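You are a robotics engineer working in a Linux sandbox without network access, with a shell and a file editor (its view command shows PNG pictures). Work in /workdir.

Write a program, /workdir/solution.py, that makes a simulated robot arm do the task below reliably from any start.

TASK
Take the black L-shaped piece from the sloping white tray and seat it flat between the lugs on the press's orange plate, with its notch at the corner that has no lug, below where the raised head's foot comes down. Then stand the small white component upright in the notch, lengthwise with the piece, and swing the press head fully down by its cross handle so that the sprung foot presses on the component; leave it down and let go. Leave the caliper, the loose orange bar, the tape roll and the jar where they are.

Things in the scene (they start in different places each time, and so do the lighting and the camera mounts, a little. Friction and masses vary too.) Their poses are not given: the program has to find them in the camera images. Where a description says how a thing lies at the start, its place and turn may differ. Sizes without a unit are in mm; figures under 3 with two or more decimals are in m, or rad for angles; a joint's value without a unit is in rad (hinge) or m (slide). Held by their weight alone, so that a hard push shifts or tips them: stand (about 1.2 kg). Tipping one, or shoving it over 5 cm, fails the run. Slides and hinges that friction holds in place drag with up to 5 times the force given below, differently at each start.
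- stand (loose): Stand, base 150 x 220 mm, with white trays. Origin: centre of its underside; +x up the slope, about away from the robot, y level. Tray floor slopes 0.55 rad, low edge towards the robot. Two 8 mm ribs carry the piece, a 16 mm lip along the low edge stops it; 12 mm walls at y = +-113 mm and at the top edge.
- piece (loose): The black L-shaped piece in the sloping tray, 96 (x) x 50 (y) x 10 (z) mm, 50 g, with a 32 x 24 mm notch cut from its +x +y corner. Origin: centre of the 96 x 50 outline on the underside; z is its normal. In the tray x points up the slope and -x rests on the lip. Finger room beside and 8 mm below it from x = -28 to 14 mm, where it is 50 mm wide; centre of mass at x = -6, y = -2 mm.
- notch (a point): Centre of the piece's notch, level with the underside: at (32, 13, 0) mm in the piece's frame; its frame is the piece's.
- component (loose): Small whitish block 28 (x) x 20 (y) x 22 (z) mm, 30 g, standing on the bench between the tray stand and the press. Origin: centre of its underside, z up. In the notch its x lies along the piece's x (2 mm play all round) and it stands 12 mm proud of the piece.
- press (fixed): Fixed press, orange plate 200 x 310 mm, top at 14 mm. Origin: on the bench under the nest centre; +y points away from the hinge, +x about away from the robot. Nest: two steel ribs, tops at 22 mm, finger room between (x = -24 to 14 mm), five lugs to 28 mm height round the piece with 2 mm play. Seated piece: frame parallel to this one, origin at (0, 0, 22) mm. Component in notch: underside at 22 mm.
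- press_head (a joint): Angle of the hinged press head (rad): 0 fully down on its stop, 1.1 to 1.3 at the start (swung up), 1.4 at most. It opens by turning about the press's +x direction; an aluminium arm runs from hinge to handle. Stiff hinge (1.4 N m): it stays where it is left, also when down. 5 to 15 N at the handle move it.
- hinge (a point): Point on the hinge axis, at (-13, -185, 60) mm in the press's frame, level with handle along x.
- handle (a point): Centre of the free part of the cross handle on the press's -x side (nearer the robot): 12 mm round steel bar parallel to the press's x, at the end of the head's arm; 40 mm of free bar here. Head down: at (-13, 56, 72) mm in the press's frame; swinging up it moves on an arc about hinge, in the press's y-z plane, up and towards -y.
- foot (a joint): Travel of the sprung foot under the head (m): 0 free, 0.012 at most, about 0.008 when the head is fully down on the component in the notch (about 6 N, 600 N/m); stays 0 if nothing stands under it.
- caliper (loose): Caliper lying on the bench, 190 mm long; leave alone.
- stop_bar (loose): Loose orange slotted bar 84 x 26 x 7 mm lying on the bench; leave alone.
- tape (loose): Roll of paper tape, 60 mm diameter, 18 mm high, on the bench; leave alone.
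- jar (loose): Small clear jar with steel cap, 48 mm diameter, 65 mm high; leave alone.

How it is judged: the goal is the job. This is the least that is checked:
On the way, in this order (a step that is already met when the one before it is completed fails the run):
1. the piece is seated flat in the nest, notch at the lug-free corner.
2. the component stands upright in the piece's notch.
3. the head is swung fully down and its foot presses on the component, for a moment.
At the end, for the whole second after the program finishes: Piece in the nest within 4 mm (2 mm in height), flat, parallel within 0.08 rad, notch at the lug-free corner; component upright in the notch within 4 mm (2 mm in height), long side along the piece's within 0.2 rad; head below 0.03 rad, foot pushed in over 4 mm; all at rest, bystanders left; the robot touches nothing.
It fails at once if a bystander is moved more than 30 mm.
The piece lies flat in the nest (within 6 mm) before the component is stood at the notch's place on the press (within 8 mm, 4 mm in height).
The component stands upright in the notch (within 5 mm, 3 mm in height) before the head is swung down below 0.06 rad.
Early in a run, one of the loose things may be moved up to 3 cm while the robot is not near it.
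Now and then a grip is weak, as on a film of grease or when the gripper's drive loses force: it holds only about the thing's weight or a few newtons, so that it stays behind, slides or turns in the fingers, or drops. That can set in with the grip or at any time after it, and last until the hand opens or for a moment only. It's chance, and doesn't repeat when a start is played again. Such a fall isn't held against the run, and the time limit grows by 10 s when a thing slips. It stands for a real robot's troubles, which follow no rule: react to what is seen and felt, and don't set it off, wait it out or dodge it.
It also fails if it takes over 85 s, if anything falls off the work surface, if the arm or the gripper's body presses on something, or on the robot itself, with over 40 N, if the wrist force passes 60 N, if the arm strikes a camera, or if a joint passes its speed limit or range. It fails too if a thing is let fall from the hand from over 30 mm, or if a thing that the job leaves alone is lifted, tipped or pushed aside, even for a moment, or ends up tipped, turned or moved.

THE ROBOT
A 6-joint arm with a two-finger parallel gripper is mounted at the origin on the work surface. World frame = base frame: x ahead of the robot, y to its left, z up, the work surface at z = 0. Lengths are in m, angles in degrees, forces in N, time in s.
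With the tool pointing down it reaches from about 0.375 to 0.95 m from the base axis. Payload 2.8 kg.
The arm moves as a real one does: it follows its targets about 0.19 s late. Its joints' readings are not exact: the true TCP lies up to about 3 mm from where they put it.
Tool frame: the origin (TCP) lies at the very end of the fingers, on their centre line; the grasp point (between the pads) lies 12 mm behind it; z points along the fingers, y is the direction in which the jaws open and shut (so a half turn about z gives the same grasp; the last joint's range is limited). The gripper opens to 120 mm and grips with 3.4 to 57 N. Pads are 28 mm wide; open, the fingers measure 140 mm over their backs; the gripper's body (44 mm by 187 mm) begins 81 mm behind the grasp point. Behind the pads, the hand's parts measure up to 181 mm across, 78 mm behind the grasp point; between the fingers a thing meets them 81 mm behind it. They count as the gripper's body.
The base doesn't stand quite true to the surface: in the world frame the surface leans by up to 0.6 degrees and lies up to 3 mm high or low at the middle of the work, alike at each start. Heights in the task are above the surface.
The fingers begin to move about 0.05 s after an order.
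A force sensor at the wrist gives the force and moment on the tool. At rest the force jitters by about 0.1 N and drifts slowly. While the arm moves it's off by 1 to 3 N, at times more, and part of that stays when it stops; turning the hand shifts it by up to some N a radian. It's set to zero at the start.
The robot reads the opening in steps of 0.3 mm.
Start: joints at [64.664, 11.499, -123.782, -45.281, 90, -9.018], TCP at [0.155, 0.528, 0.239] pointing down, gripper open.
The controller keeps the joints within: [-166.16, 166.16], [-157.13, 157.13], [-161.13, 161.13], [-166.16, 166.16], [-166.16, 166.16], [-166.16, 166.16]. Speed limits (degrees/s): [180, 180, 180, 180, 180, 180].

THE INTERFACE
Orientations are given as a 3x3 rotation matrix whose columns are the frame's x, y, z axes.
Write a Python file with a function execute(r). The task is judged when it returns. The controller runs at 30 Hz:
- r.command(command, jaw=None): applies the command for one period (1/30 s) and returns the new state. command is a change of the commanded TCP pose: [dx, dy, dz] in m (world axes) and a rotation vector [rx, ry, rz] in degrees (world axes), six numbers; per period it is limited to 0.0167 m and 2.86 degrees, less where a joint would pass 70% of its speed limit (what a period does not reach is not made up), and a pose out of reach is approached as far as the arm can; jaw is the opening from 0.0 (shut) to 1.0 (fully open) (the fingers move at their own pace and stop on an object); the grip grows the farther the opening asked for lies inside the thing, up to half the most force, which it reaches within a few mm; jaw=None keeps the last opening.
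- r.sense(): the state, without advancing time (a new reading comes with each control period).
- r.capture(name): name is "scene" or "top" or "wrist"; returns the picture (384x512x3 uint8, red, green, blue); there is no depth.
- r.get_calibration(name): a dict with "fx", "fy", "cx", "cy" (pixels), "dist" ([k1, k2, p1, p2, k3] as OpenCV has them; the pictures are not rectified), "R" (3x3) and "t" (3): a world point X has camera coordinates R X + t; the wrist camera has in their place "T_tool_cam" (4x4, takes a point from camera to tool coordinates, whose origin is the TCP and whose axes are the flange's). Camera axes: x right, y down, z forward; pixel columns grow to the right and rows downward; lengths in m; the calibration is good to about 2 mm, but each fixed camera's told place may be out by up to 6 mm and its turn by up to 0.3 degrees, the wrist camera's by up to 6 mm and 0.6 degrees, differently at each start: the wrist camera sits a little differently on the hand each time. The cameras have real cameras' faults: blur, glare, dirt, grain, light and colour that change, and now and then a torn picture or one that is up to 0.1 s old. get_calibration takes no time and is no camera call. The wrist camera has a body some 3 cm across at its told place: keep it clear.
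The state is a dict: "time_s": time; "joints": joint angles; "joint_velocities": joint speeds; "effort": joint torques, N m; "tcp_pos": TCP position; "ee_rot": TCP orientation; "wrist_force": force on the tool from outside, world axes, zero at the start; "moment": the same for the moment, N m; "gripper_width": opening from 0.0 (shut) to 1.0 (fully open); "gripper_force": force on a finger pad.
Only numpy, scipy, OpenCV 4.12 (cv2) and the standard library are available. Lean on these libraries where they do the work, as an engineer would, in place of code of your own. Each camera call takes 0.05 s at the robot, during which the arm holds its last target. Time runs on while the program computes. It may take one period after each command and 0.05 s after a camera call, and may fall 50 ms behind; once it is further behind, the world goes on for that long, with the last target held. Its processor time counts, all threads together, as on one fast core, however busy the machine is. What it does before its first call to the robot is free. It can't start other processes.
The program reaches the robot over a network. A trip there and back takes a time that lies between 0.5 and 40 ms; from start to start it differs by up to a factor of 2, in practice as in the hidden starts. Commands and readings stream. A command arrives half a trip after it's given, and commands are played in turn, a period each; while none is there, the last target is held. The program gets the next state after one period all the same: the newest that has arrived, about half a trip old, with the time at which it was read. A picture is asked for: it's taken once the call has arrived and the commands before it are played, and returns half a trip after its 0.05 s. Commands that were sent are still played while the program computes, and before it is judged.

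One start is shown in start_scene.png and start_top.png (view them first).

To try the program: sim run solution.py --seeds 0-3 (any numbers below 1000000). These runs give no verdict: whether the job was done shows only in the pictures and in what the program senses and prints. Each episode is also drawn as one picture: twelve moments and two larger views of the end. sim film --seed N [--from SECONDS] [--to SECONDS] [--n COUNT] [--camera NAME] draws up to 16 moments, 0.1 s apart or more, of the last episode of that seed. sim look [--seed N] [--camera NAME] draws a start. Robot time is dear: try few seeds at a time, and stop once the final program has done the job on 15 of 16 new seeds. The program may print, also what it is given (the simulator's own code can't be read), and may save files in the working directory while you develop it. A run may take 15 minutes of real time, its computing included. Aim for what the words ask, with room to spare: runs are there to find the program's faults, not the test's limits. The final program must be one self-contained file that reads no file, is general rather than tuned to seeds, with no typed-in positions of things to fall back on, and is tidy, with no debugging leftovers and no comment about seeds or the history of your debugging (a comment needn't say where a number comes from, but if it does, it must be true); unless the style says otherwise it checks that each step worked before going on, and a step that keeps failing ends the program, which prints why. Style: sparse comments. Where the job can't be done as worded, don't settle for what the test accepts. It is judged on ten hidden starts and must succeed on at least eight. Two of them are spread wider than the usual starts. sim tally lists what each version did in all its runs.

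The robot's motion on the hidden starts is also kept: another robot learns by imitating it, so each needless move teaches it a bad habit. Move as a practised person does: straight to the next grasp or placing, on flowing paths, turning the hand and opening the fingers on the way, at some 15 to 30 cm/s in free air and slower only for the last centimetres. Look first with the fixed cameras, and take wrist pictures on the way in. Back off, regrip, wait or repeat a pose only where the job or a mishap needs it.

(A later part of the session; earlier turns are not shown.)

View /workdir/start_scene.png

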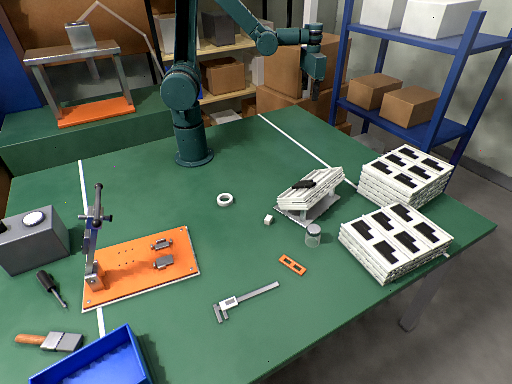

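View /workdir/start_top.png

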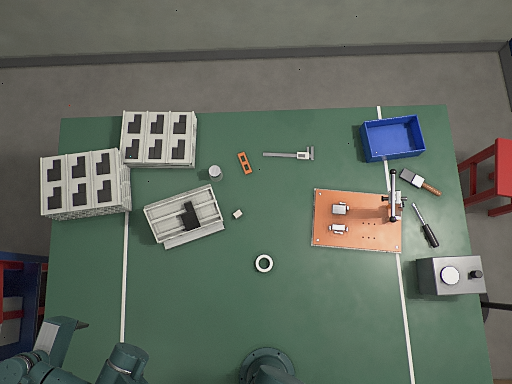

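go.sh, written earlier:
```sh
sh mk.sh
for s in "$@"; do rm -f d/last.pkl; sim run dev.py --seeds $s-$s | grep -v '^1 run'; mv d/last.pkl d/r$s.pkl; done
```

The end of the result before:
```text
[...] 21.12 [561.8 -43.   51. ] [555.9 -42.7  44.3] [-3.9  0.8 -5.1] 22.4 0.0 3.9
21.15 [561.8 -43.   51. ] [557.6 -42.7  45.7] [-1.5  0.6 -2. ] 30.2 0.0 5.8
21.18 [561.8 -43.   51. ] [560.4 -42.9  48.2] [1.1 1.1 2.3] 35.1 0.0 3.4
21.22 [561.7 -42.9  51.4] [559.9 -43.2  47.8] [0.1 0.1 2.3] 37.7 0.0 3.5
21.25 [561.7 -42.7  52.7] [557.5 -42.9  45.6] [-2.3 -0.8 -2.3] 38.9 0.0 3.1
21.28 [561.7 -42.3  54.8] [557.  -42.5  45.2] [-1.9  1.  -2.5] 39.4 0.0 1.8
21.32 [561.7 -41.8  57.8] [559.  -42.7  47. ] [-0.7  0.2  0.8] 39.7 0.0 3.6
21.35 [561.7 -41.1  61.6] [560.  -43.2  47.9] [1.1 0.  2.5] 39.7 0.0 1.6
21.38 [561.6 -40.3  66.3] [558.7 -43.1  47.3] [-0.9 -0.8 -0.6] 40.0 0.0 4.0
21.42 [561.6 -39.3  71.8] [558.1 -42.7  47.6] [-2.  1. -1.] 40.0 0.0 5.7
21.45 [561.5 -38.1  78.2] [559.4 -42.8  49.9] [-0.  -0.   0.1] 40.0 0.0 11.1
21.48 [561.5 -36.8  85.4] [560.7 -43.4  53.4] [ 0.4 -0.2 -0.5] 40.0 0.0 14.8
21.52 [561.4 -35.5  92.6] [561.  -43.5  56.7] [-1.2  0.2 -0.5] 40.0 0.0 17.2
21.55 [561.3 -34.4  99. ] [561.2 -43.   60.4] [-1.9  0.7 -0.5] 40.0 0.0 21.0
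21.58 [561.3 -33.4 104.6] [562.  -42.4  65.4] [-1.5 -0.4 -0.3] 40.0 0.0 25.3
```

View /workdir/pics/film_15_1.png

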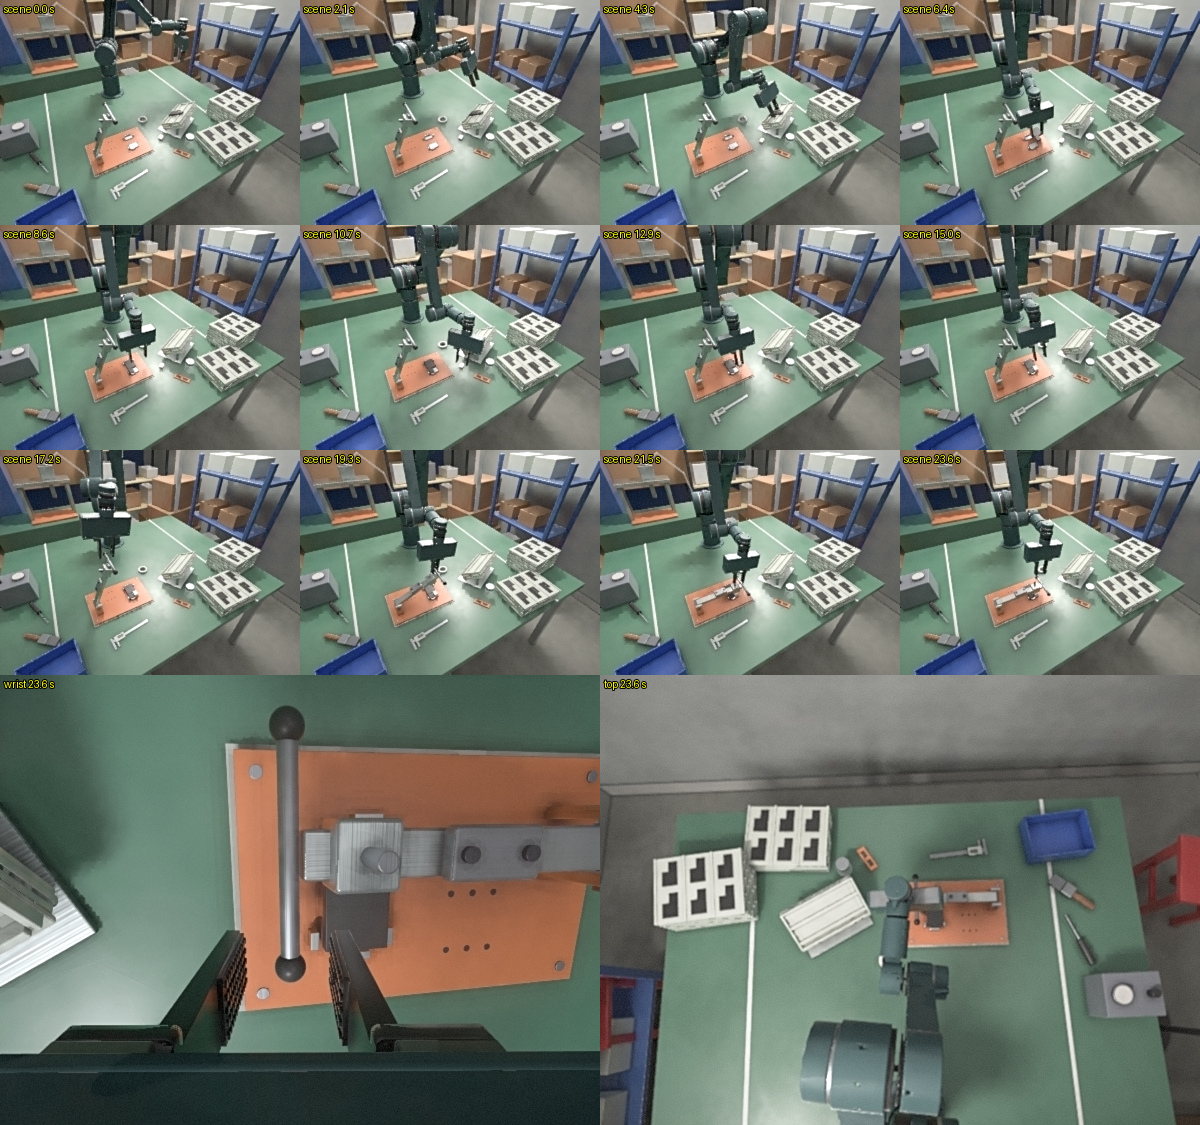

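```bash
cd /workdir; cat > touch.py <<'E'
import sys; sys.path.insert(0,'/workdir')
import solution as S
from solution import *
def execute(r):
    j=Job(r);j.survey();a=j.arm;S.CREEP=0.008
    h=j.press@frame(-.005,.052,.045)@FLIP
    a.move(h,[a.target[:3,3]+[.25,-.2,0.02],h[:3,3]+[0,.1,.2]],opening=.03);a.settle(.003)
    c=j.press.copy();j.press,q=j.see_press(j.wrist_view(),(16,8,4,2))
    g=j.press@frame(-.005,.052,.014)@FLIP
    a.move(shifted(g,.007*UP));a.settle()
    print('press',(j.press[:3,3]/MM).round(1),'coarse err',(offset(j.press,c)[:2]/MM).round(1),round(q,2),'touch above vision',round(a.lower(g,.004,2)/MM,2))
    a.move(h)
E
sim run touch.py --seeds 2-5 | grep -v drawn
```

```text
seed 2: ran (7.63 s, 0.1 s of it while the program computed)
  peaks (forces smoothed over 0.04 s; joint_speed as a share of its limit): {'wrist_N': 16.56, 'joint_speed': 0.21}
  printed:
    press [ 543.5 -198.4   -0.8] coarse err [4.2 3.9] 0.8 touch above vision 2.16
seed 3: ran (7.47 s, 0.09 s of it while the program computed)
  peaks (forces smoothed over 0.04 s; joint_speed as a share of its limit): {'wrist_N': 14.19, 'joint_speed': 0.26}
  printed:
    press [ 477.7 -130.1   -1.3] coarse err [ 2.2 -1. ] 0.81 touch above vision 2.34
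seed 4: ran (7.52 s, 0.11 s of it while the program computed)
  peaks (forces smoothed over 0.04 s; joint_speed as a share of its limit): {'wrist_N': 14.17, 'joint_speed': 0.2}
  printed:
    press [ 5.708e+02 -1.521e+02 -4.000e-01] coarse err [-5.7  1.3] 0.7 touch above vision 2.33
seed 5: ran (7.71 s, 0.1 s of it while the program computed)
  peaks (forces smoothed over 0.04 s; joint_speed as a share of its limit): {'wrist_N': 16.56, 'joint_speed': 0.23}
  printed:
    press [ 508.5 -235.3   -1.3] coarse err [-1.2  1.8] 0.86 touch above vision 2.67
4 run
```

```bash
cd /workdir; python3 - <<'E'
s=open('p1b.py').read()
a=s.index("def finger_edges");b=s.index("def cuboid")
s=s[:a]+'''def finger_edges():
    """Outline of the fully open fingers as the wrist camera sees it, in the tool frame."""
    edges = []
    for a, b in [((14.1, 69.3, -57.3), (14.1, 67.7, -4.3)), ((13.4, 68, -2.3), (13.4, 62, -2.3)),
                 ((13, 60.1, -3.3), (-12, 60.1, -3.3)), ((-13.5, 60.4, -5.3), (-13.5, 60.4, -29.3))]:
        a, b = np.array(a) * MM, np.array(b) * MM
        edges += [line(a, b, -GREEN, 2 * MM), line(b * [1, -1, 1], a * [1, -1, 1], -GREEN, 2 * MM)]
    return np.vstack(edges)


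FINGER_EDGES = finger_edges()
BODY_EDGE = line(np.array([21.7, 22, -102.3]) * MM, np.array([21.7, -22, -102.3]) * MM,
                 -GREEN, 2 * MM)
# Points on the underside of the hand's body and on the fingers, in the tool frame.
HAND = np.array([(x, y, -90) for x in (-22, 22) for y in range(-94, 95, 10)]
                + [(x, y, z) for x in (-14, 14) for y in (-32, 32) for z in range(-80, 1, 20)]) * MM


'''+s[b:]
s=s.replace("TRAY_LEVEL = 90","TRAY_LEVEL = 92")
s=s.replace('''def piece_edges(eye):
    return silhouette(PIECE, PIECE_HEIGHT, eye, -GREY, 4 * MM)
''','''def piece_edges(eye):
    return silhouette(PIECE, PIECE_HEIGHT, eye, -GREY, 4 * MM)


def piece_edges_on_press(eye):
    return silhouette(PIECE, PIECE_HEIGHT, eye, -WARM, 3 * MM)
''')
s=s.replace('''def handle_edges''','''def block_edges_on_press(eye):
    return loop(raised(BLOCK, BLOCK_HEIGHT), BLUE, 2 * MM)


def handle_edges''')
open('p1b.py','w').write(s)
s=open('p1.py').read()
s=s.replace('''RED = np.array([1.0, 0.0, 0.0])
GREEN = np.array([0.0, 1.0, 0.0])
''','''WARM = np.array([1.0, -0.25, -0.15])
RED, GREEN, BLUE = np.eye(3)
''')
open('p1.py','w').write(s)
s=open('p2b.py').read()
s=s.replace("finger_edges(None)","FINGER_EDGES").replace("start, finger_edges, spread","start, lambda eye: FINGER_EDGES, spread")
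s=s.replace('''def best(fits):''','''def at_height(view, T, top, height):
    """Slide a pose along the line of sight to its top until its origin is at a height."""
    ray = apply(T, top * UP) - view.camera[:3, 3]
    return shifted(T, ray * (height - T[2, 3]) / ray[2])


def inside(T, outline, points, margin=0.0):
    """Whether points lie over a box outline of the pose."""
    local = apply(inv(T), points)[..., :2]
    return np.all((local > outline[0] - margin) & (local < outline[2] + margin), -1)


def best(fits):''')
s=s.replace('''    for T, outline in ((level(tray), TRAY), (press, PLATE)):
        local = apply(inv(T), points)[..., :2]
        score[np.all((local > outline[0] - 10 * MM) & (local < outline[2] + 10 * MM), -1)] = -1
''','''    score[inside(level(tray), TRAY, points, 10 * MM) | inside(press, PLATE, points, 10 * MM)] = -1
''')
s=s.replace('''def handle_at''','''def clutter_beside(view, grip):
    """Share of the fingers' room on either side of a grip that pale things take up."""
    image = rectify(view, level(grip), 44 * MM, 44 * MM, 2 * MM, WHITE)
    x, y, _ = np.abs(np.moveaxis(grid(44 * MM, 44 * MM, 2 * MM), -1, 0))
    room = (x < 19 * MM) & (y > 21 * MM) & (y < 35 * MM)
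    return np.mean(image[room] > np.median(image) + 45)


def handle_at''')
open('p2b.py','w').write(s)

s=open('p3.py').read()
a=s.index("    def settle(");
s=s[:a]+'''    def settle(self, speed=0.01):
        """Wait until the lagging arm has slowed to about this speed."""
        for _ in range(20):
            self.step()
            if np.abs(self.state["joint_velocities"]).max() * DEG * 0.4 < speed:
                break

    def halt(self):
        """Stop, and take up the pose the arm really has if it has fallen behind its target."""
        self.settle()
        if norm(self.tool[:3, 3] - self.target[:3, 3]) > 8 * MM and norm(self.force()) < 4:
            self.target = self.tool

    def reach(self, goal, via=(), speed=0.15, end_speed=0.0, opening=None):
        """Move in close to things, giving up if the hand runs into one."""
        rest = self.force(4)
        poses = self.path(goal, via, speed, end_speed, (0, 0.7))
        for pose in poses + poses[-1:] * (0 if end_speed else 5):
            self.step(pose, opening)
            if norm(self.force() - rest) > 9:
                self.glide(backed_off(self.tool, 2 * MM))
                raise Mishap("the hand ran into something")

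    def glide(self, goal):
        """Take the target back to a pose close by as fast as the controller allows."""
        start = self.target
        v = offset(start, goal)
        count = int(max(norm(v[:3]) / (8 * MM), norm(v[3:]) / (2 * DEG))) + 1
        for i in range(count):
            self.step(start @ twist(v * (i + 1) / count))
        self.speed = 0.0

    def lower(self, goal, beyond):
        """Creep down to a goal until the hand feels support. Returns the height left over."""
        rest = self.force(4)
        pose = self.target
        for _ in range(150):
            speed = CREEP if pose[2, 3] > goal[2, 3] + MM else CREEP / 2.5
            pose = shifted(pose, -speed * DT * UP)
            pose[2, 3] = max(pose[2, 3], goal[2, 3] - beyond)
            self.step(pose)
            left = self.tool[2, 3] - goal[2, 3]
            if self.force(1)[2] - rest[2] > 3 or left < 0.7 * MM - beyond:
                break
        self.glide(shifted(pose, (self.tool[2, 3] - pose[2, 3] + 0.6 * MM) * UP))
        self.step()
        return left

    def close(self, width):
        last = np.inf
        for i in range(45):
            self.step(opening=max(width - 10 * MM, 0))
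            if i > 3 and abs(last - self.opening) < 0.2 * MM:
                break
            last = self.opening

    def grip(self, width):
        self.close(width)
        if abs(self.opening - width) < 3 * MM and self.state["gripper_force"] < WEAK_GRIP:
            self.release(width + 14 * MM)
            self.close(width)
        if abs(self.opening - width) > 3 * MM:
            raise Mishap(f"the fingers closed to {self.opening / MM:.0f} mm")
        self.held_width = self.opening

    def release(self, opening):
        self.held_width = None
        for _ in range(30):
            self.step(opening=opening)
            if self.opening > opening - 5 * MM:
                break


# ---------------------------------------------------------------- the job

def squared(held):
    """Pose in the hand once the jaws have centred a thing and turned it parallel."""
    x, _, z = held[:3, 3]
    normal = (FLIP @ held)[:3, 2]
    return frame(x, 0, z) @ FLIP @ frame(pitch=np.arctan2(-normal[0], normal[2]))


class Job:
    def __init__(self, robot):
        self.robot = robot
        self.calibration = {n: robot.get_calibration(n) for n in ("top", "scene", "wrist")}
        self.arm = Arm(robot)
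        self.disturbed = False

    def run(self):
        self.attempt("look over the bench", self.survey, lambda: False)
        self.attempt("seat the piece", self.seat_piece, self.recover_piece)
        self.attempt("stand the component in the notch", self.insert_block, self.recover_block)
        self.attempt("swing the head down", self.lower_head, self.recover_handle)

    def attempt(self, name, step, recover, tries=5):
        """Do a step; after a mishap, recover says whether the step turned out done after all."""
        self.disturbed = False
        for i in range(tries):
            try:
                if not (i and recover()):
                    step()
                return
            except Mishap as mishap:
                print(f"Try {i + 1} to {name}: {mishap}.")
        raise Failure(f"could not {name}")

    def fixed_view(self, name, frames=1):
        c = self.calibration[name]
        picture = np.mean([self.robot.capture(name) for _ in range(frames)], 0).astype(np.uint8)
        T = np.eye(4)
        T[:3, :3], T[:3, 3] = c["R"], c["t"]
        return View(picture, c, inv(T))

    def wrist_view(self):
        arm = self.arm
        before = arm.tool
        picture = self.robot.capture("wrist")
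        arm.state = self.robot.sense()
        tool, half = before @ twist(offset(before, arm.tool) / 2), arm.opening / MM / 2
        view = View(picture, self.calibration["wrist"], tool @ self.mount)
        view.tool = tool
        view.hide(tool, cuboid(-22, 22, -70, 70, -103, -99))
        for side in (-1, 1):
            view.hide(tool, cuboid(-14, 14, side * half, side * (half + 9), -88, -2), 2)
            view.hide(tool, cuboid(-16, 16, side * (half + 5), side * (half + 45), -99, -90))
        return view

    def look(self, measure, what, least):
        """Measure a pose in a wrist picture, taking another if the picture is poor."""
        for _ in range(3):
            pose, quality = measure(self.wrist_view())
            if quality >= least:
                return pose
            self.arm.step()
        raise Mishap(f"{what} did not show clearly")

    def survey(self):
        self.top, scene = self.fixed_view("top", 2), self.fixed_view("scene")
        self.mount, quality = calibrate_wrist(self.robot.capture("wrist"), self.calibration["wrist"])
        self.press, press_quality = find_press(self.top, scene)
        self.piece, piece_quality, self.tray = find_piece(self.top)
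        if quality < 0.7 or press_quality < 0.4 or piece_quality < 0.2:
            raise Mishap("the fingers, the press or the piece did not show clearly")
        self.block, *self.other_blocks = find_blocks(self.top, scene, self.tray, self.press)
        self.elevation = find_handle([self.top, scene], self.press, 1.05, 1.45, 4 * MM)

    def on_press(self, x, y, z):
        """A displacement given in millimetres along the press's axes."""
        return self.press[:3, :3] @ [x * MM, y * MM, z * MM]

    def over_press(self, T):
        return inside(self.press, PLATE, T[:3, 3], 10 * MM)

    def clear_of_head(self, point):
        """The point, moved away from the hinge until the hand can rise there."""
        x, y, z = apply(inv(self.press), point)
        return apply(self.press, [x, max(y, 70 * MM), z])

    def survey_from_above(self):
        """Rise over the place of a mishap and look down at it."""
        arm = self.arm
        here = arm.tool[:3, 3]
        near_tray = inside(level(self.tray), TRAY, here, 110 * MM)
        spot = self.clear_of_head([here[0], here[1], 0.21 if near_tray else 0.13])
        lookout = frame(*spot, yaw_of(self.press)) @ FLIP
        arm.move(lookout, [arm.target[:3, 3] + 35 * MM * UP], turn=(0.3, 1))
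        arm.release(FULL_OPENING)
        arm.halt()
        self.disturbed = True
        return self.wrist_view(), frame(here[0], here[1], self.press[2, 3])

    def take(self, grasp, via, width, opening):
        """Close in on a grasp, by feel if the thing's height is in doubt, and grip."""
        if self.disturbed:
            self.arm.reach(shifted(grasp, 14 * MM * UP), via[:1], 0.1, CREEP, opening)
            self.arm.lower(grasp, 0.0)
        else:
            self.arm.reach(grasp, via, opening=opening)
        self.arm.grip(width)

    # ------------------------------------------------------------ piece

    def piece_grasp(self):
        """Square to the piece, or more upright where the elbow would fold too far."""
        lying_low = self.piece[2, 3] - self.press[2, 3] < 19 * MM
        for lean in np.arange(0, 33, 4) * DEG:
            depth = (-1.0 if lying_low else 3.5) * MM - 12 * MM * np.sin(lean)
            grasp = self.piece @ frame(PIECE_GRIP_X, 0, -depth, pitch=-lean) @ FLIP
            if elbow_bend(backed_off(grasp, 70 * MM)) < ELBOW_LIMIT:
                break
        return grasp

    def fit_loose_piece(self, view, start, reaches):
        shape = piece_edges_on_press if self.over_press(start) else piece_edges
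        on_nest = norm(start[:2, 3] - self.press[:2, 3]) < 0.09
        tilt = 0.06 if on_nest or start[2, 3] > 0.05 else 0.004
        return fit([view], start, shape, [4 * MM, 4 * MM, MM + tilt * 0.06, tilt, tilt, 0.1], reaches)

    def see_piece(self, view):
        if self.disturbed:
            return self.fit_loose_piece(view, self.piece, (10, 5, 3, 2))
        start, = search(view, self.piece, PIECE, PIECE_HEIGHT, -GREY, 50 * MM,
                        np.arange(-16, 17, 8) * DEG, 2 * MM)
        start = at_height(view, start, PIECE_HEIGHT, TRAY_LEVEL)
        piece, quality = fit_on_slope([view], start, piece_edges, 2 * MM, (8, 4, 2))
        self.tray, _ = find_tray(view, piece)
        return piece, quality

    def see_held_piece(self, view):
        expected = view.tool @ self.held
        spread = [2 * MM, 0.3 * MM, MM, 0.003, 0.015, 0.003]
        piece, quality = fit([view], expected, piece_edges_on_press, spread, (5, 3, 2))
        if quality < 0.7:
            spread = [4 * MM, 0.3 * MM, 3 * MM, 0.003, 0.1, 0.003]
            grip = expected @ frame(PIECE_GRIP_X)
            turned, turned_quality = best(
                fit([view], grip @ frame(pitch=pitch) @ frame(-PIECE_GRIP_X), piece_edges_on_press,
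                    spread, (14, 6, 3, 2)) for pitch in np.arange(-30, 31, 15) * DEG)
            if turned_quality > quality + 0.15:
                piece = turned
        self.held = inv(view.tool) @ piece
        return piece

    def see_nest(self, view):
        piece = self.see_held_piece(view)
        view.hide(piece, np.vstack([raised(PIECE, 0), raised(PIECE, PIECE_HEIGHT)]))
        start = level(self.press)
        shifts = grid(16 * MM, 16 * MM, 2 * MM).reshape(-1, 3)
        start = start @ frame(*shifts[contrast_at(view, start, PRESS_EDGES[::2], shifts).argmax()])
        spread = [4 * MM, 4 * MM, 2 * MM, 0.3 * DEG, 0.3 * DEG, 1.5 * DEG]
        return fit([view], start, lambda eye: PRESS_EDGES, spread, (6, 3, 2))

    def is_seated(self, piece):
        return np.all(np.abs(offset(self.press @ SEAT, piece))
                      < [3.3 * MM, 3.3 * MM, 3 * MM, 0.06, 0.04, 0.07])

    def seat_piece(self):
        self.pick_piece()
        self.place_piece()

    def pick_piece(self):
        arm = self.arm
        if self.over_press(self.piece):
            hover = shifted(self.piece_grasp(), self.on_press(0, 30, 45))
        else:
            hover = backed_off(self.piece_grasp(), 70 * MM)
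        middle = (arm.target[:3, 3] + 3 * hover[:3, 3]) / 4
        rise = min(0.05, 0.25 * norm(hover[:3, 3] - arm.target[:3, 3]))
        arm.move(hover, [middle + rise * UP], opening=85 * MM)
        arm.settle(0.02)
        self.piece = self.look(self.see_piece, "the piece", 0.5)
        grasp = self.piece_grasp()
        via = [backed_off(grasp, d * MM)[:3, 3] for d in (42, 30)]
        self.take(grasp, via, 50 * MM, 76 * MM)
        self.held = squared(inv(arm.tool) @ self.piece)

    def place_piece(self):
        arm = self.arm
        hover = shifted(self.press @ SEAT @ inv(self.held), self.on_press(0, 35, 32))
        here = arm.target[:3, 3]
        if self.over_press(self.piece):
            via = [here + 40 * MM * UP]
        else:
            via = [here + 85 * MM * self.piece[:3, 2], hover[:3, 3] + self.on_press(0, 90, 80)]
        arm.move(hover, via, turn=(0.12, 0.9))
        arm.settle()
        self.press = self.look(self.see_nest, "the nest", 0.4)
        goal = self.press @ SEAT @ inv(self.held)
        arm.reach(shifted(goal, 11 * MM * UP), [goal[:3, 3] + 24 * MM * UP], 0.12, CREEP)
        left = arm.lower(goal, 4 * MM)
        for _ in range(2):
            if left < 3.5 * MM:
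                break
            # It rests on a lug: look again from here and shift it over.
            arm.settle()
            self.press = self.look(self.see_nest, "the nest", 0.3)
            goal = self.press @ SEAT @ inv(self.held)
            arm.move(shifted(goal, 9 * MM * UP), [arm.target[:3, 3] + 4 * MM * UP], 0.03)
            arm.settle()
            left = arm.lower(goal, 4 * MM)
        print("piece left", round(left / MM, 1))
        arm.release(70 * MM)

        view = self.wrist_view()
        spread = [1.5 * MM, 1.5 * MM, MM, 0.01, 0.01, 0.02]
        self.piece, quality = fit([view], self.press @ SEAT, piece_edges_on_press, spread, (5, 3, 2))
        print("seated", offset(self.press @ SEAT, self.piece) / MM, round(quality, 2))
        if left > 3.5 * MM or quality < 0.35 or not self.is_seated(self.piece):
            raise Mishap("the piece does not lie between the lugs")

    def put_back(self, opening):
        """Open the hand, first setting down whatever it still holds."""
        arm = self.arm
        arm.halt()
        if arm.held_width:
            arm.lower(shifted(arm.target, -60 * MM * UP), 0.0)
        arm.release(opening)

    def recover_piece(self):
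        arm = self.arm
        self.put_back(76 * MM)
        grasp = self.piece_grasp()
        stayed = norm(arm.tool[:3, 3] - grasp[:3, 3]) < 50 * MM and not self.over_press(self.piece)
        if stayed and not self.disturbed:
            arm.move(backed_off(grasp, 70 * MM))
            arm.settle()
            piece, quality = self.see_piece(self.wrist_view())
            if quality > 0.7:
                self.piece = piece
                return False
        view, ground = self.survey_from_above()
        yaws = np.arange(-180, 180, 12) * DEG
        starts = search(view, self.tray, PIECE, PIECE_HEIGHT, -GREY, 0.1, yaws, 4 * MM, 2)
        for T in search(view, ground, PIECE, 20 * MM, -GREY, 0.16, yaws, 4 * MM, 3):
            T = shifted(T, 10 * MM * UP)
            heights = (14, 23, 28) if self.over_press(T) else (0, 8)
            starts += [at_height(view, T, PIECE_HEIGHT, ground[2, 3] + h * MM) for h in heights]
        piece, quality = best(self.fit_loose_piece(view, T, (6, 3, 2)) for T in starts)
        print("refound", offset(self.press, piece) / MM, round(quality, 2))
        if quality < 0.55:
            raise Mishap("the piece is nowhere to be seen right side up")
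        self.piece = piece
        return quality > 0.7 and self.is_seated(piece)

    # ------------------------------------------------------------ component

    def plan_block(self, view, yaw):
        """The grasp that turns the hand least from yaw while keeping clear of the neighbours.

        Returns the tool pose, and the turn between the block's long side and the hand's x.
        """
        options = []
        for across in (0.0, np.pi / 2):
            clutter = 0 if self.over_press(self.block) else clutter_beside(
                view, self.block @ frame(z=16 * MM, yaw=across))
            for flip in (0.0, np.pi):
                for pitch in (BLOCK_PITCH, -BLOCK_PITCH):
                    lean = frame(z=15.5 * MM, yaw=across, pitch=pitch) @ FLIP
                    grasp = self.block @ frame(yaw=flip) @ lean
                    placed = self.press @ SEAT @ NOTCH @ lean
                    hand = apply(inv(self.tray) @ grasp, HAND)
                    outside = np.abs(hand - [9 * MM, 0, -20 * MM]) - [65 * MM, 118 * MM, 28 * MM]
                    gap = norm(np.maximum(outside, 0), axis=1).min()
                    bend = max(elbow_bend(shifted(T, 50 * MM * UP)) for T in (grasp, placed))
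                    heading = hand_angles(grasp)[0]
                    cost = (abs(heading - yaw) + abs(heading - yaw_of(placed)) + across
                            + 0.5 * (pitch < 0) + 30 * max(clutter - 0.04, 0)
                            + 800 * max(15 * MM - gap, 0) + 100 * max(bend - ELBOW_LIMIT, 0)
                            + 100 * abs(wrap(heading - yaw_of(grasp))))
                    options.append((cost, len(options), grasp, across, gap, clutter))
        print("plan", [(round(o[0], 1), o[1], round(o[4] / MM), round(o[5], 2)) for o in sorted(options)[:2]])
        return min(options)[2:4]

    def fit_block(self, view, start):
        shape = block_edges_on_press if self.over_press(start) else block_edges
        return fit([view], start, shape, [2 * MM, 2 * MM, 0.3 * MM, 1e-6, 1e-6, 0.1], (4, 2, 2))

    def see_block(self, view):
        colour = BLUE if self.over_press(self.block) else WHITE
        span = 8 * MM if self.disturbed else 45 * MM
        starts = search(view, self.block, BLOCK, BLOCK_HEIGHT, colour, span,
                        np.arange(-90, 90, 10) * DEG, 1.5 * MM, 2)
        self.last_view = view
        return best(self.fit_block(view, T) for T in starts)

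    def see_notch(self, view):
        block = view.tool @ self.held
        turn = frame(yaw=-self.across)
        spread = np.array([3 * MM, 0.2 * MM, 0.3 * MM, 0.002, 0.002, 0.002])
        if self.across:
            spread[:2] = spread[1::-1]
        seen, quality = fit([view], block @ turn, block_edges_on_press, spread, (8, 3, 2))
        print("held block", offset(block @ turn, seen) / MM, round(quality, 2))
        if quality > 0.6:
            self.held = inv(view.tool) @ seen @ inv(turn)
        view.hide(seen, cuboid(-14, 14, -10, 10, 0, 22))
        spread = [1.5 * MM, 1.5 * MM, 0.5 * MM, 0.002, 0.002, 0.015]
        return fit([view], self.piece, piece_edges_on_press, spread, (4, 2, 2))

    def in_notch(self, block):
        x, y, z, _, _, yaw = offset(self.piece @ NOTCH, block)
        return np.hypot(x, y) < 3.2 * MM and abs(z) < 3 * MM and abs(wrap(yaw, np.pi)) < 0.15

    def insert_block(self):
        self.pick_block()
        self.place_block()

    def pick_block(self):
        arm = self.arm
        here = arm.target[:3, 3]
        if self.disturbed:
            grasp, _ = self.plan_block(self.last_view, yaw_of(self.press))
        else:
            grasp, _ = self.plan_block(self.top, yaw_of(self.press))
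            self.block[2, 3] = self.press[2, 3]
        if self.over_press(self.block):
            hover = shifted(grasp, self.on_press(0, 30, 35))
        else:
            hover = shifted(grasp, 60 * MM * UP)
        via = [hover[:3, 3] + 25 * MM * UP]
        if here[2] < hover[2, 3]:
            via = [here + 45 * MM * UP, self.clear_of_head(here) + 70 * MM * UP] + via
        arm.move(hover, via, turn=(0.25, 1))
        arm.step(opening=50 * MM)
        arm.settle(0.02)
        self.block = self.look(self.see_block, "the component", 0.6)
        grasp, self.across = self.plan_block(self.last_view, hand_angles(arm.target)[0])
        width = (28 if self.across else 20) * MM
        self.take(grasp, [grasp[:3, 3] + d * MM * UP for d in (38, 28)], width, width + 16 * MM)
        if arm.held_width - width > 1.3 * MM:
            arm.release(width + 16 * MM)
            raise Failure("the component has fallen on its side")
        self.held = squared(inv(arm.tool) @ frame(*self.block[:3, 3], yaw_of(grasp)))

    def place_block(self):
        arm = self.arm
        turn = frame(yaw=self.across)
        hover = shifted(self.piece @ NOTCH @ turn @ inv(self.held), self.on_press(0, 25, 20))
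        here = arm.target[:3, 3]
        if self.over_press(self.block):
            via = [here + 30 * MM * UP]
        else:
            via = [here + 70 * MM * UP, hover[:3, 3] + self.on_press(0, 50, 15)]
        arm.move(hover, via, turn=(0.15, 0.9))
        arm.settle()
        piece = self.look(self.see_notch, "the notch", 0.3)
        print("piece again", offset(self.piece, piece) / MM)
        self.piece = piece
        # Aim a little towards the notch's open corner, where there is nothing to catch on.
        goal = shifted(self.piece @ NOTCH @ turn @ inv(self.held), self.on_press(0.3, 0.3, 0))
        arm.reach(shifted(goal, 8 * MM * UP), [goal[:3, 3] + self.on_press(0, 3, 20)], 0.1, CREEP)
        left = arm.lower(goal, 4 * MM)
        print("block left", round(left / MM, 1))
        arm.release(arm.held_width + 12 * MM)

        self.block, quality = self.fit_block(self.wrist_view(), self.piece @ NOTCH)
        print("block in", offset(self.piece @ NOTCH, self.block) / MM, round(quality, 2))
        if left > 4 * MM or quality < 0.35 or not self.in_notch(self.block):
            raise Mishap("the component does not stand in the notch")

    def recover_block(self):
        self.put_back(44 * MM)
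        view, ground = self.survey_from_above()
        self.last_view = view
        notch = self.piece @ NOTCH
        yaws = np.arange(-90, 90, 12) * DEG
        found = []
        for colour in (WHITE, BLUE):
            for T in search(view, ground, BLOCK, 30 * MM, colour, 0.13, yaws, 2.5 * MM, 3):
                T = shifted(T, 8 * MM * UP)
                for height in self.floors_under(T):
                    start = at_height(view, T, BLOCK_HEIGHT, ground[2, 3] + height)
                    block, quality = self.fit_block(view, start)
                    # The bare rib in the notch has much the block's size and colour.
                    bare = at_height(view, block, BLOCK_HEIGHT, notch[2, 3] - BLOCK_HEIGHT)
                    if norm(bare[:2, 3] - notch[:2, 3]) > 3.5 * MM:
                        found.append((block, quality))
        block, quality = best(found + [(None, 0.0)])
        if quality >= 0.6:
            print("refound", offset(self.press, block) / MM, round(quality, 2))
            self.block = block
            return self.in_notch(block)
        if not self.other_blocks:
            raise Mishap("the component is nowhere to be seen")
        self.block, self.disturbed = self.other_blocks.pop(0), False
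        return False

    def floors_under(self, T):
        """Heights over the bench at which a block seen about here may be standing."""
        point = T[:3, 3]
        if inside(self.piece @ NOTCH, box(-8, 8, -6, 8), point):
            return [22 * MM, 32 * MM]
        if inside(self.piece, box(-48, 48, -25, 25), point, 3 * MM):
            return [32 * MM]
        return [PLATE_HEIGHT if inside(self.press, PLATE, point) else 0.0]

    # ------------------------------------------------------------ head

    @staticmethod
    def handle_grasp(handle):
        return handle @ frame(MM, roll=-10 * DEG) @ FLIP @ frame(z=16 * MM)

    def see_handle(self, view, slack=0.1):
        low, high = max(self.elevation - slack, HANDLE_DOWN - 0.03), self.elevation + slack
        start = handle_at(self.press, find_handle([view], self.press, low, high, 2 * MM))
        return fit([view], start, handle_edges, [3 * MM] * 3 + [1e-6, 0.003, 0.01], (6, 3, 2))

    def lower_head(self):
        arm = self.arm
        if not self.disturbed:
            hover = backed_off(self.handle_grasp(handle_at(self.press, self.elevation)), 60 * MM)
            here = arm.target[:3, 3]
            via = [here + self.on_press(0, 15, 45), here + self.on_press(0, 110, 130),
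                   hover[:3, 3] + self.on_press(0, 140, 40)]
            arm.move(hover, via, turn=(0.1, 0.9))
            arm.step(opening=42 * MM)
            arm.settle(0.02)
            self.handle = self.look(self.see_handle, "the handle", 0.55)
        grasp = self.handle_grasp(self.handle)
        arm.reach(grasp, [backed_off(grasp, 35 * MM)[:3, 3]], opening=42 * MM)
        rest = arm.force(4)
        arm.grip(12 * MM)
        on_stop = self.swing(rest)
        if not self.let_go_and_check(on_stop):
            raise Mishap("the head is not fully down")

    def swing(self, rest):
        """Follow the handle's arc, yielding across it. Returns whether the stop was felt."""
        arm = self.arm
        arm.held_width = None
        start = arm.target
        aim = elevation_of(self.press, self.handle[:3, 3])
        origin = handle_at(self.press, aim)[:3, 3]
        give, speed, drags, slack_periods = np.zeros(3), 0.0, [], 0
        while True:
            to_go = (aim - HANDLE_DOWN) * HANDLE_RADIUS
            speed = min(speed + 0.4 * DT, 0.15, np.sqrt(CREEP ** 2 + 0.4 * max(to_go - 6 * MM, 0)))
            aim -= speed * DT / HANDLE_RADIUS
            self.elevation = elevation_of(self.press, arm.tool[:3, 3] - start[:3, 3] + origin)
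            against = self.press[:3, :3] @ [0, -np.sin(self.elevation), np.cos(self.elevation)]
            force = arm.force() - rest
            push = force @ against
            give += (force - push * against) * 0.5 * MM * DT
            arm.step(shifted(start, handle_at(self.press, aim)[:3, 3] - origin + give))

            if self.elevation > HANDLE_DOWN + 0.08 and push > 2:
                drags.append(push)
            drag = np.median(drags) if len(drags) > 5 else 15.0
            slipping = arm.state["gripper_force"] < WEAK_GRIP or (len(drags) > 5 and push < 0.3 * drag)
            slack_periods = slack_periods + 1 if slipping else 0
            on_stop = push > min(drag + 11, 38)
            if on_stop or to_go < -20 * MM or slack_periods > 6:
                break
        print("swing drag %.1f push %.1f el %.3f give %s slack %d" % (drag, push, self.elevation, give / MM, slack_periods))
        if on_stop:
            arm.glide(shifted(arm.target, against * (against @ (arm.tool - arm.target)[:3, 3] + MM)))
            arm.step()
        else:
            arm.settle()
        return on_stop

    def let_go_and_check(self, on_stop=False):
        arm = self.arm
        arm.release(42 * MM)
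        grasp = self.handle_grasp(handle_at(self.press, max(self.elevation, HANDLE_DOWN)))
        arm.move(backed_off(grasp, 65 * MM), [backed_off(arm.target, 35 * MM)[:3, 3]])
        arm.settle()
        self.disturbed = True
        self.handle = None
        self.handle = self.look(lambda view: self.see_handle(view, 0.25), "the handle", 0.5)
        self.elevation = elevation_of(self.press, self.handle[:3, 3])
        height = (self.elevation - HANDLE_DOWN) * HANDLE_RADIUS
        print("down", round(height / MM, 1))
        return height < (4.5 * MM if on_stop else 2 * MM)

    def recover_handle(self):
        if self.disturbed and self.handle is not None and self.arm.opening > 30 * MM:
            return False
        self.arm.halt()
        return self.let_go_and_check()


def execute(r):
    try:
        Job(r).run()
    except Failure as failure:
        print(f"Stopped: {failure}.")
'''
s=s.replace("ELBOW_LIMIT = 154 * DEG","ELBOW_LIMIT = 154 * DEG\nWEAK_GRIP = 12.0")
open('p3.py','w').write(s)
s=open('p2b.py').read()
s=s.replace("    return sorted(found, key=lambda f: -f[1])","    return [block for block, _ in sorted(found, key=lambda f: -f[1])]")
open('p2b.py','w').write(s)
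E
sh go.sh 1 10 11; python3 show.py 10 11:0,1,2,4,5,6
```

View /workdir/a.png

```text
seed 1: ran (23.65 s, 0.23 s of it while the program computed)
  peaks (forces smoothed over 0.04 s; joint_speed as a share of its limit): {'wrist_N': 58.34, 'joint_speed': 0.49}
  printed:
    piece left -1.7
    seated [-0.1 -0.3 -0.2  0.6  2.1  0.5] 0.56
    plan [(np.float64(2.5), 1, 25, np.float64(0.0)), (np.float64(4.3), 2, 25, np.float64(0.0))]
    plan [(np.float64(6.1), 0, 15, np.float64(0.21)), (np.float64(6.6), 1, 53, np.float64(0.21))]
    held block [-0.5  0.  -0.   0.  -0.   0. ] 0.94
    piece again [  1.5  -0.6  -0.1  -0.   -0.  -12.4]
    block left -0.0
    block in [ 1.  -0.2 -0.  -0.   0.  -5.6] 0.81
    swing drag 6.1 push 24.7 el 0.024 give [4.3 1.8 3.4] slack 0
    down -1.9
seed 1 drawn, picture: /workdir/pics/film_20_1.png
seed 10: ran (23.84 s, 0.22 s of it while the program computed)
  peaks (forces smoothed over 0.04 s; joint_speed as a share of its limit): {'wrist_N': 39.05, 'joint_speed': 0.57}
  printed:
    piece left -2.2
    seated [-0.2 -0.3 -0.3  0.6  1.1  5.7] 0.68
    plan [(np.float64(2.0), 0, 77, np.float64(0.0)), (np.float64(2.5), 1, 108, np.float64(0.0))]
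    plan [(np.float64(1.0), 0, 98, np.float64(0.0)), (np.float64(1.5), 1, 130, np.float64(0.0))]
    held block [ 0.3  0.  -0.   0.  -0.  -0. ] 0.67
    piece again [ 1.5 -1.2 -0.1 -0.   0.  -8. ]
    block left 0.6
    block in [  1.1   0.1   0.   -0.    0.  -36. ] 0.79
    swing drag 4.8 push 21.9 el 0.031 give [4.3 2.  3.5] slack 0
    down -2.1
seed 10 drawn, picture: /workdir/pics/film_21_10.png
seed 11: ran (15.62 s, 0.7 s of it while the program computed)
  peaks (forces smoothed over 0.04 s; joint_speed as a share of its limit): {'wrist_N': 30.48, 'joint_speed': 0.46}
  printed:
    piece left 1.5
    seated [  0.1   4.    0.1  -1.   -0.  -14.4] 0.33
    Try 1 to seat the piece: the piece does not lie between the lugs.
    refound [  58.5   19.2   12.1   49.7   49.1 1546.1] 0.39
    Try 2 to seat the piece: the piece is nowhere to be seen right side up.
    refound [  31.9    5.6   13.2    9.5  -15.2 2572.7] 0.14
    Try 3 to seat the piece: the piece is nowhere to be seen right side up.
    refound [  36.     6.9   30.5   -5.7    7.2 2578.9] 0.15
    Try 4 to seat the piece: the piece is nowhere to be seen right side up.
    refound [   47.5   -11.1    10.8    -5.9    -3.1 -2006.3] 0.15
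    Try 5 to seat the piece: the piece is nowhere to be seen right side up.
    Stopped: could not seat the piece.
seed 11 drawn, picture: /workdir/pics/film_22_11.png
```

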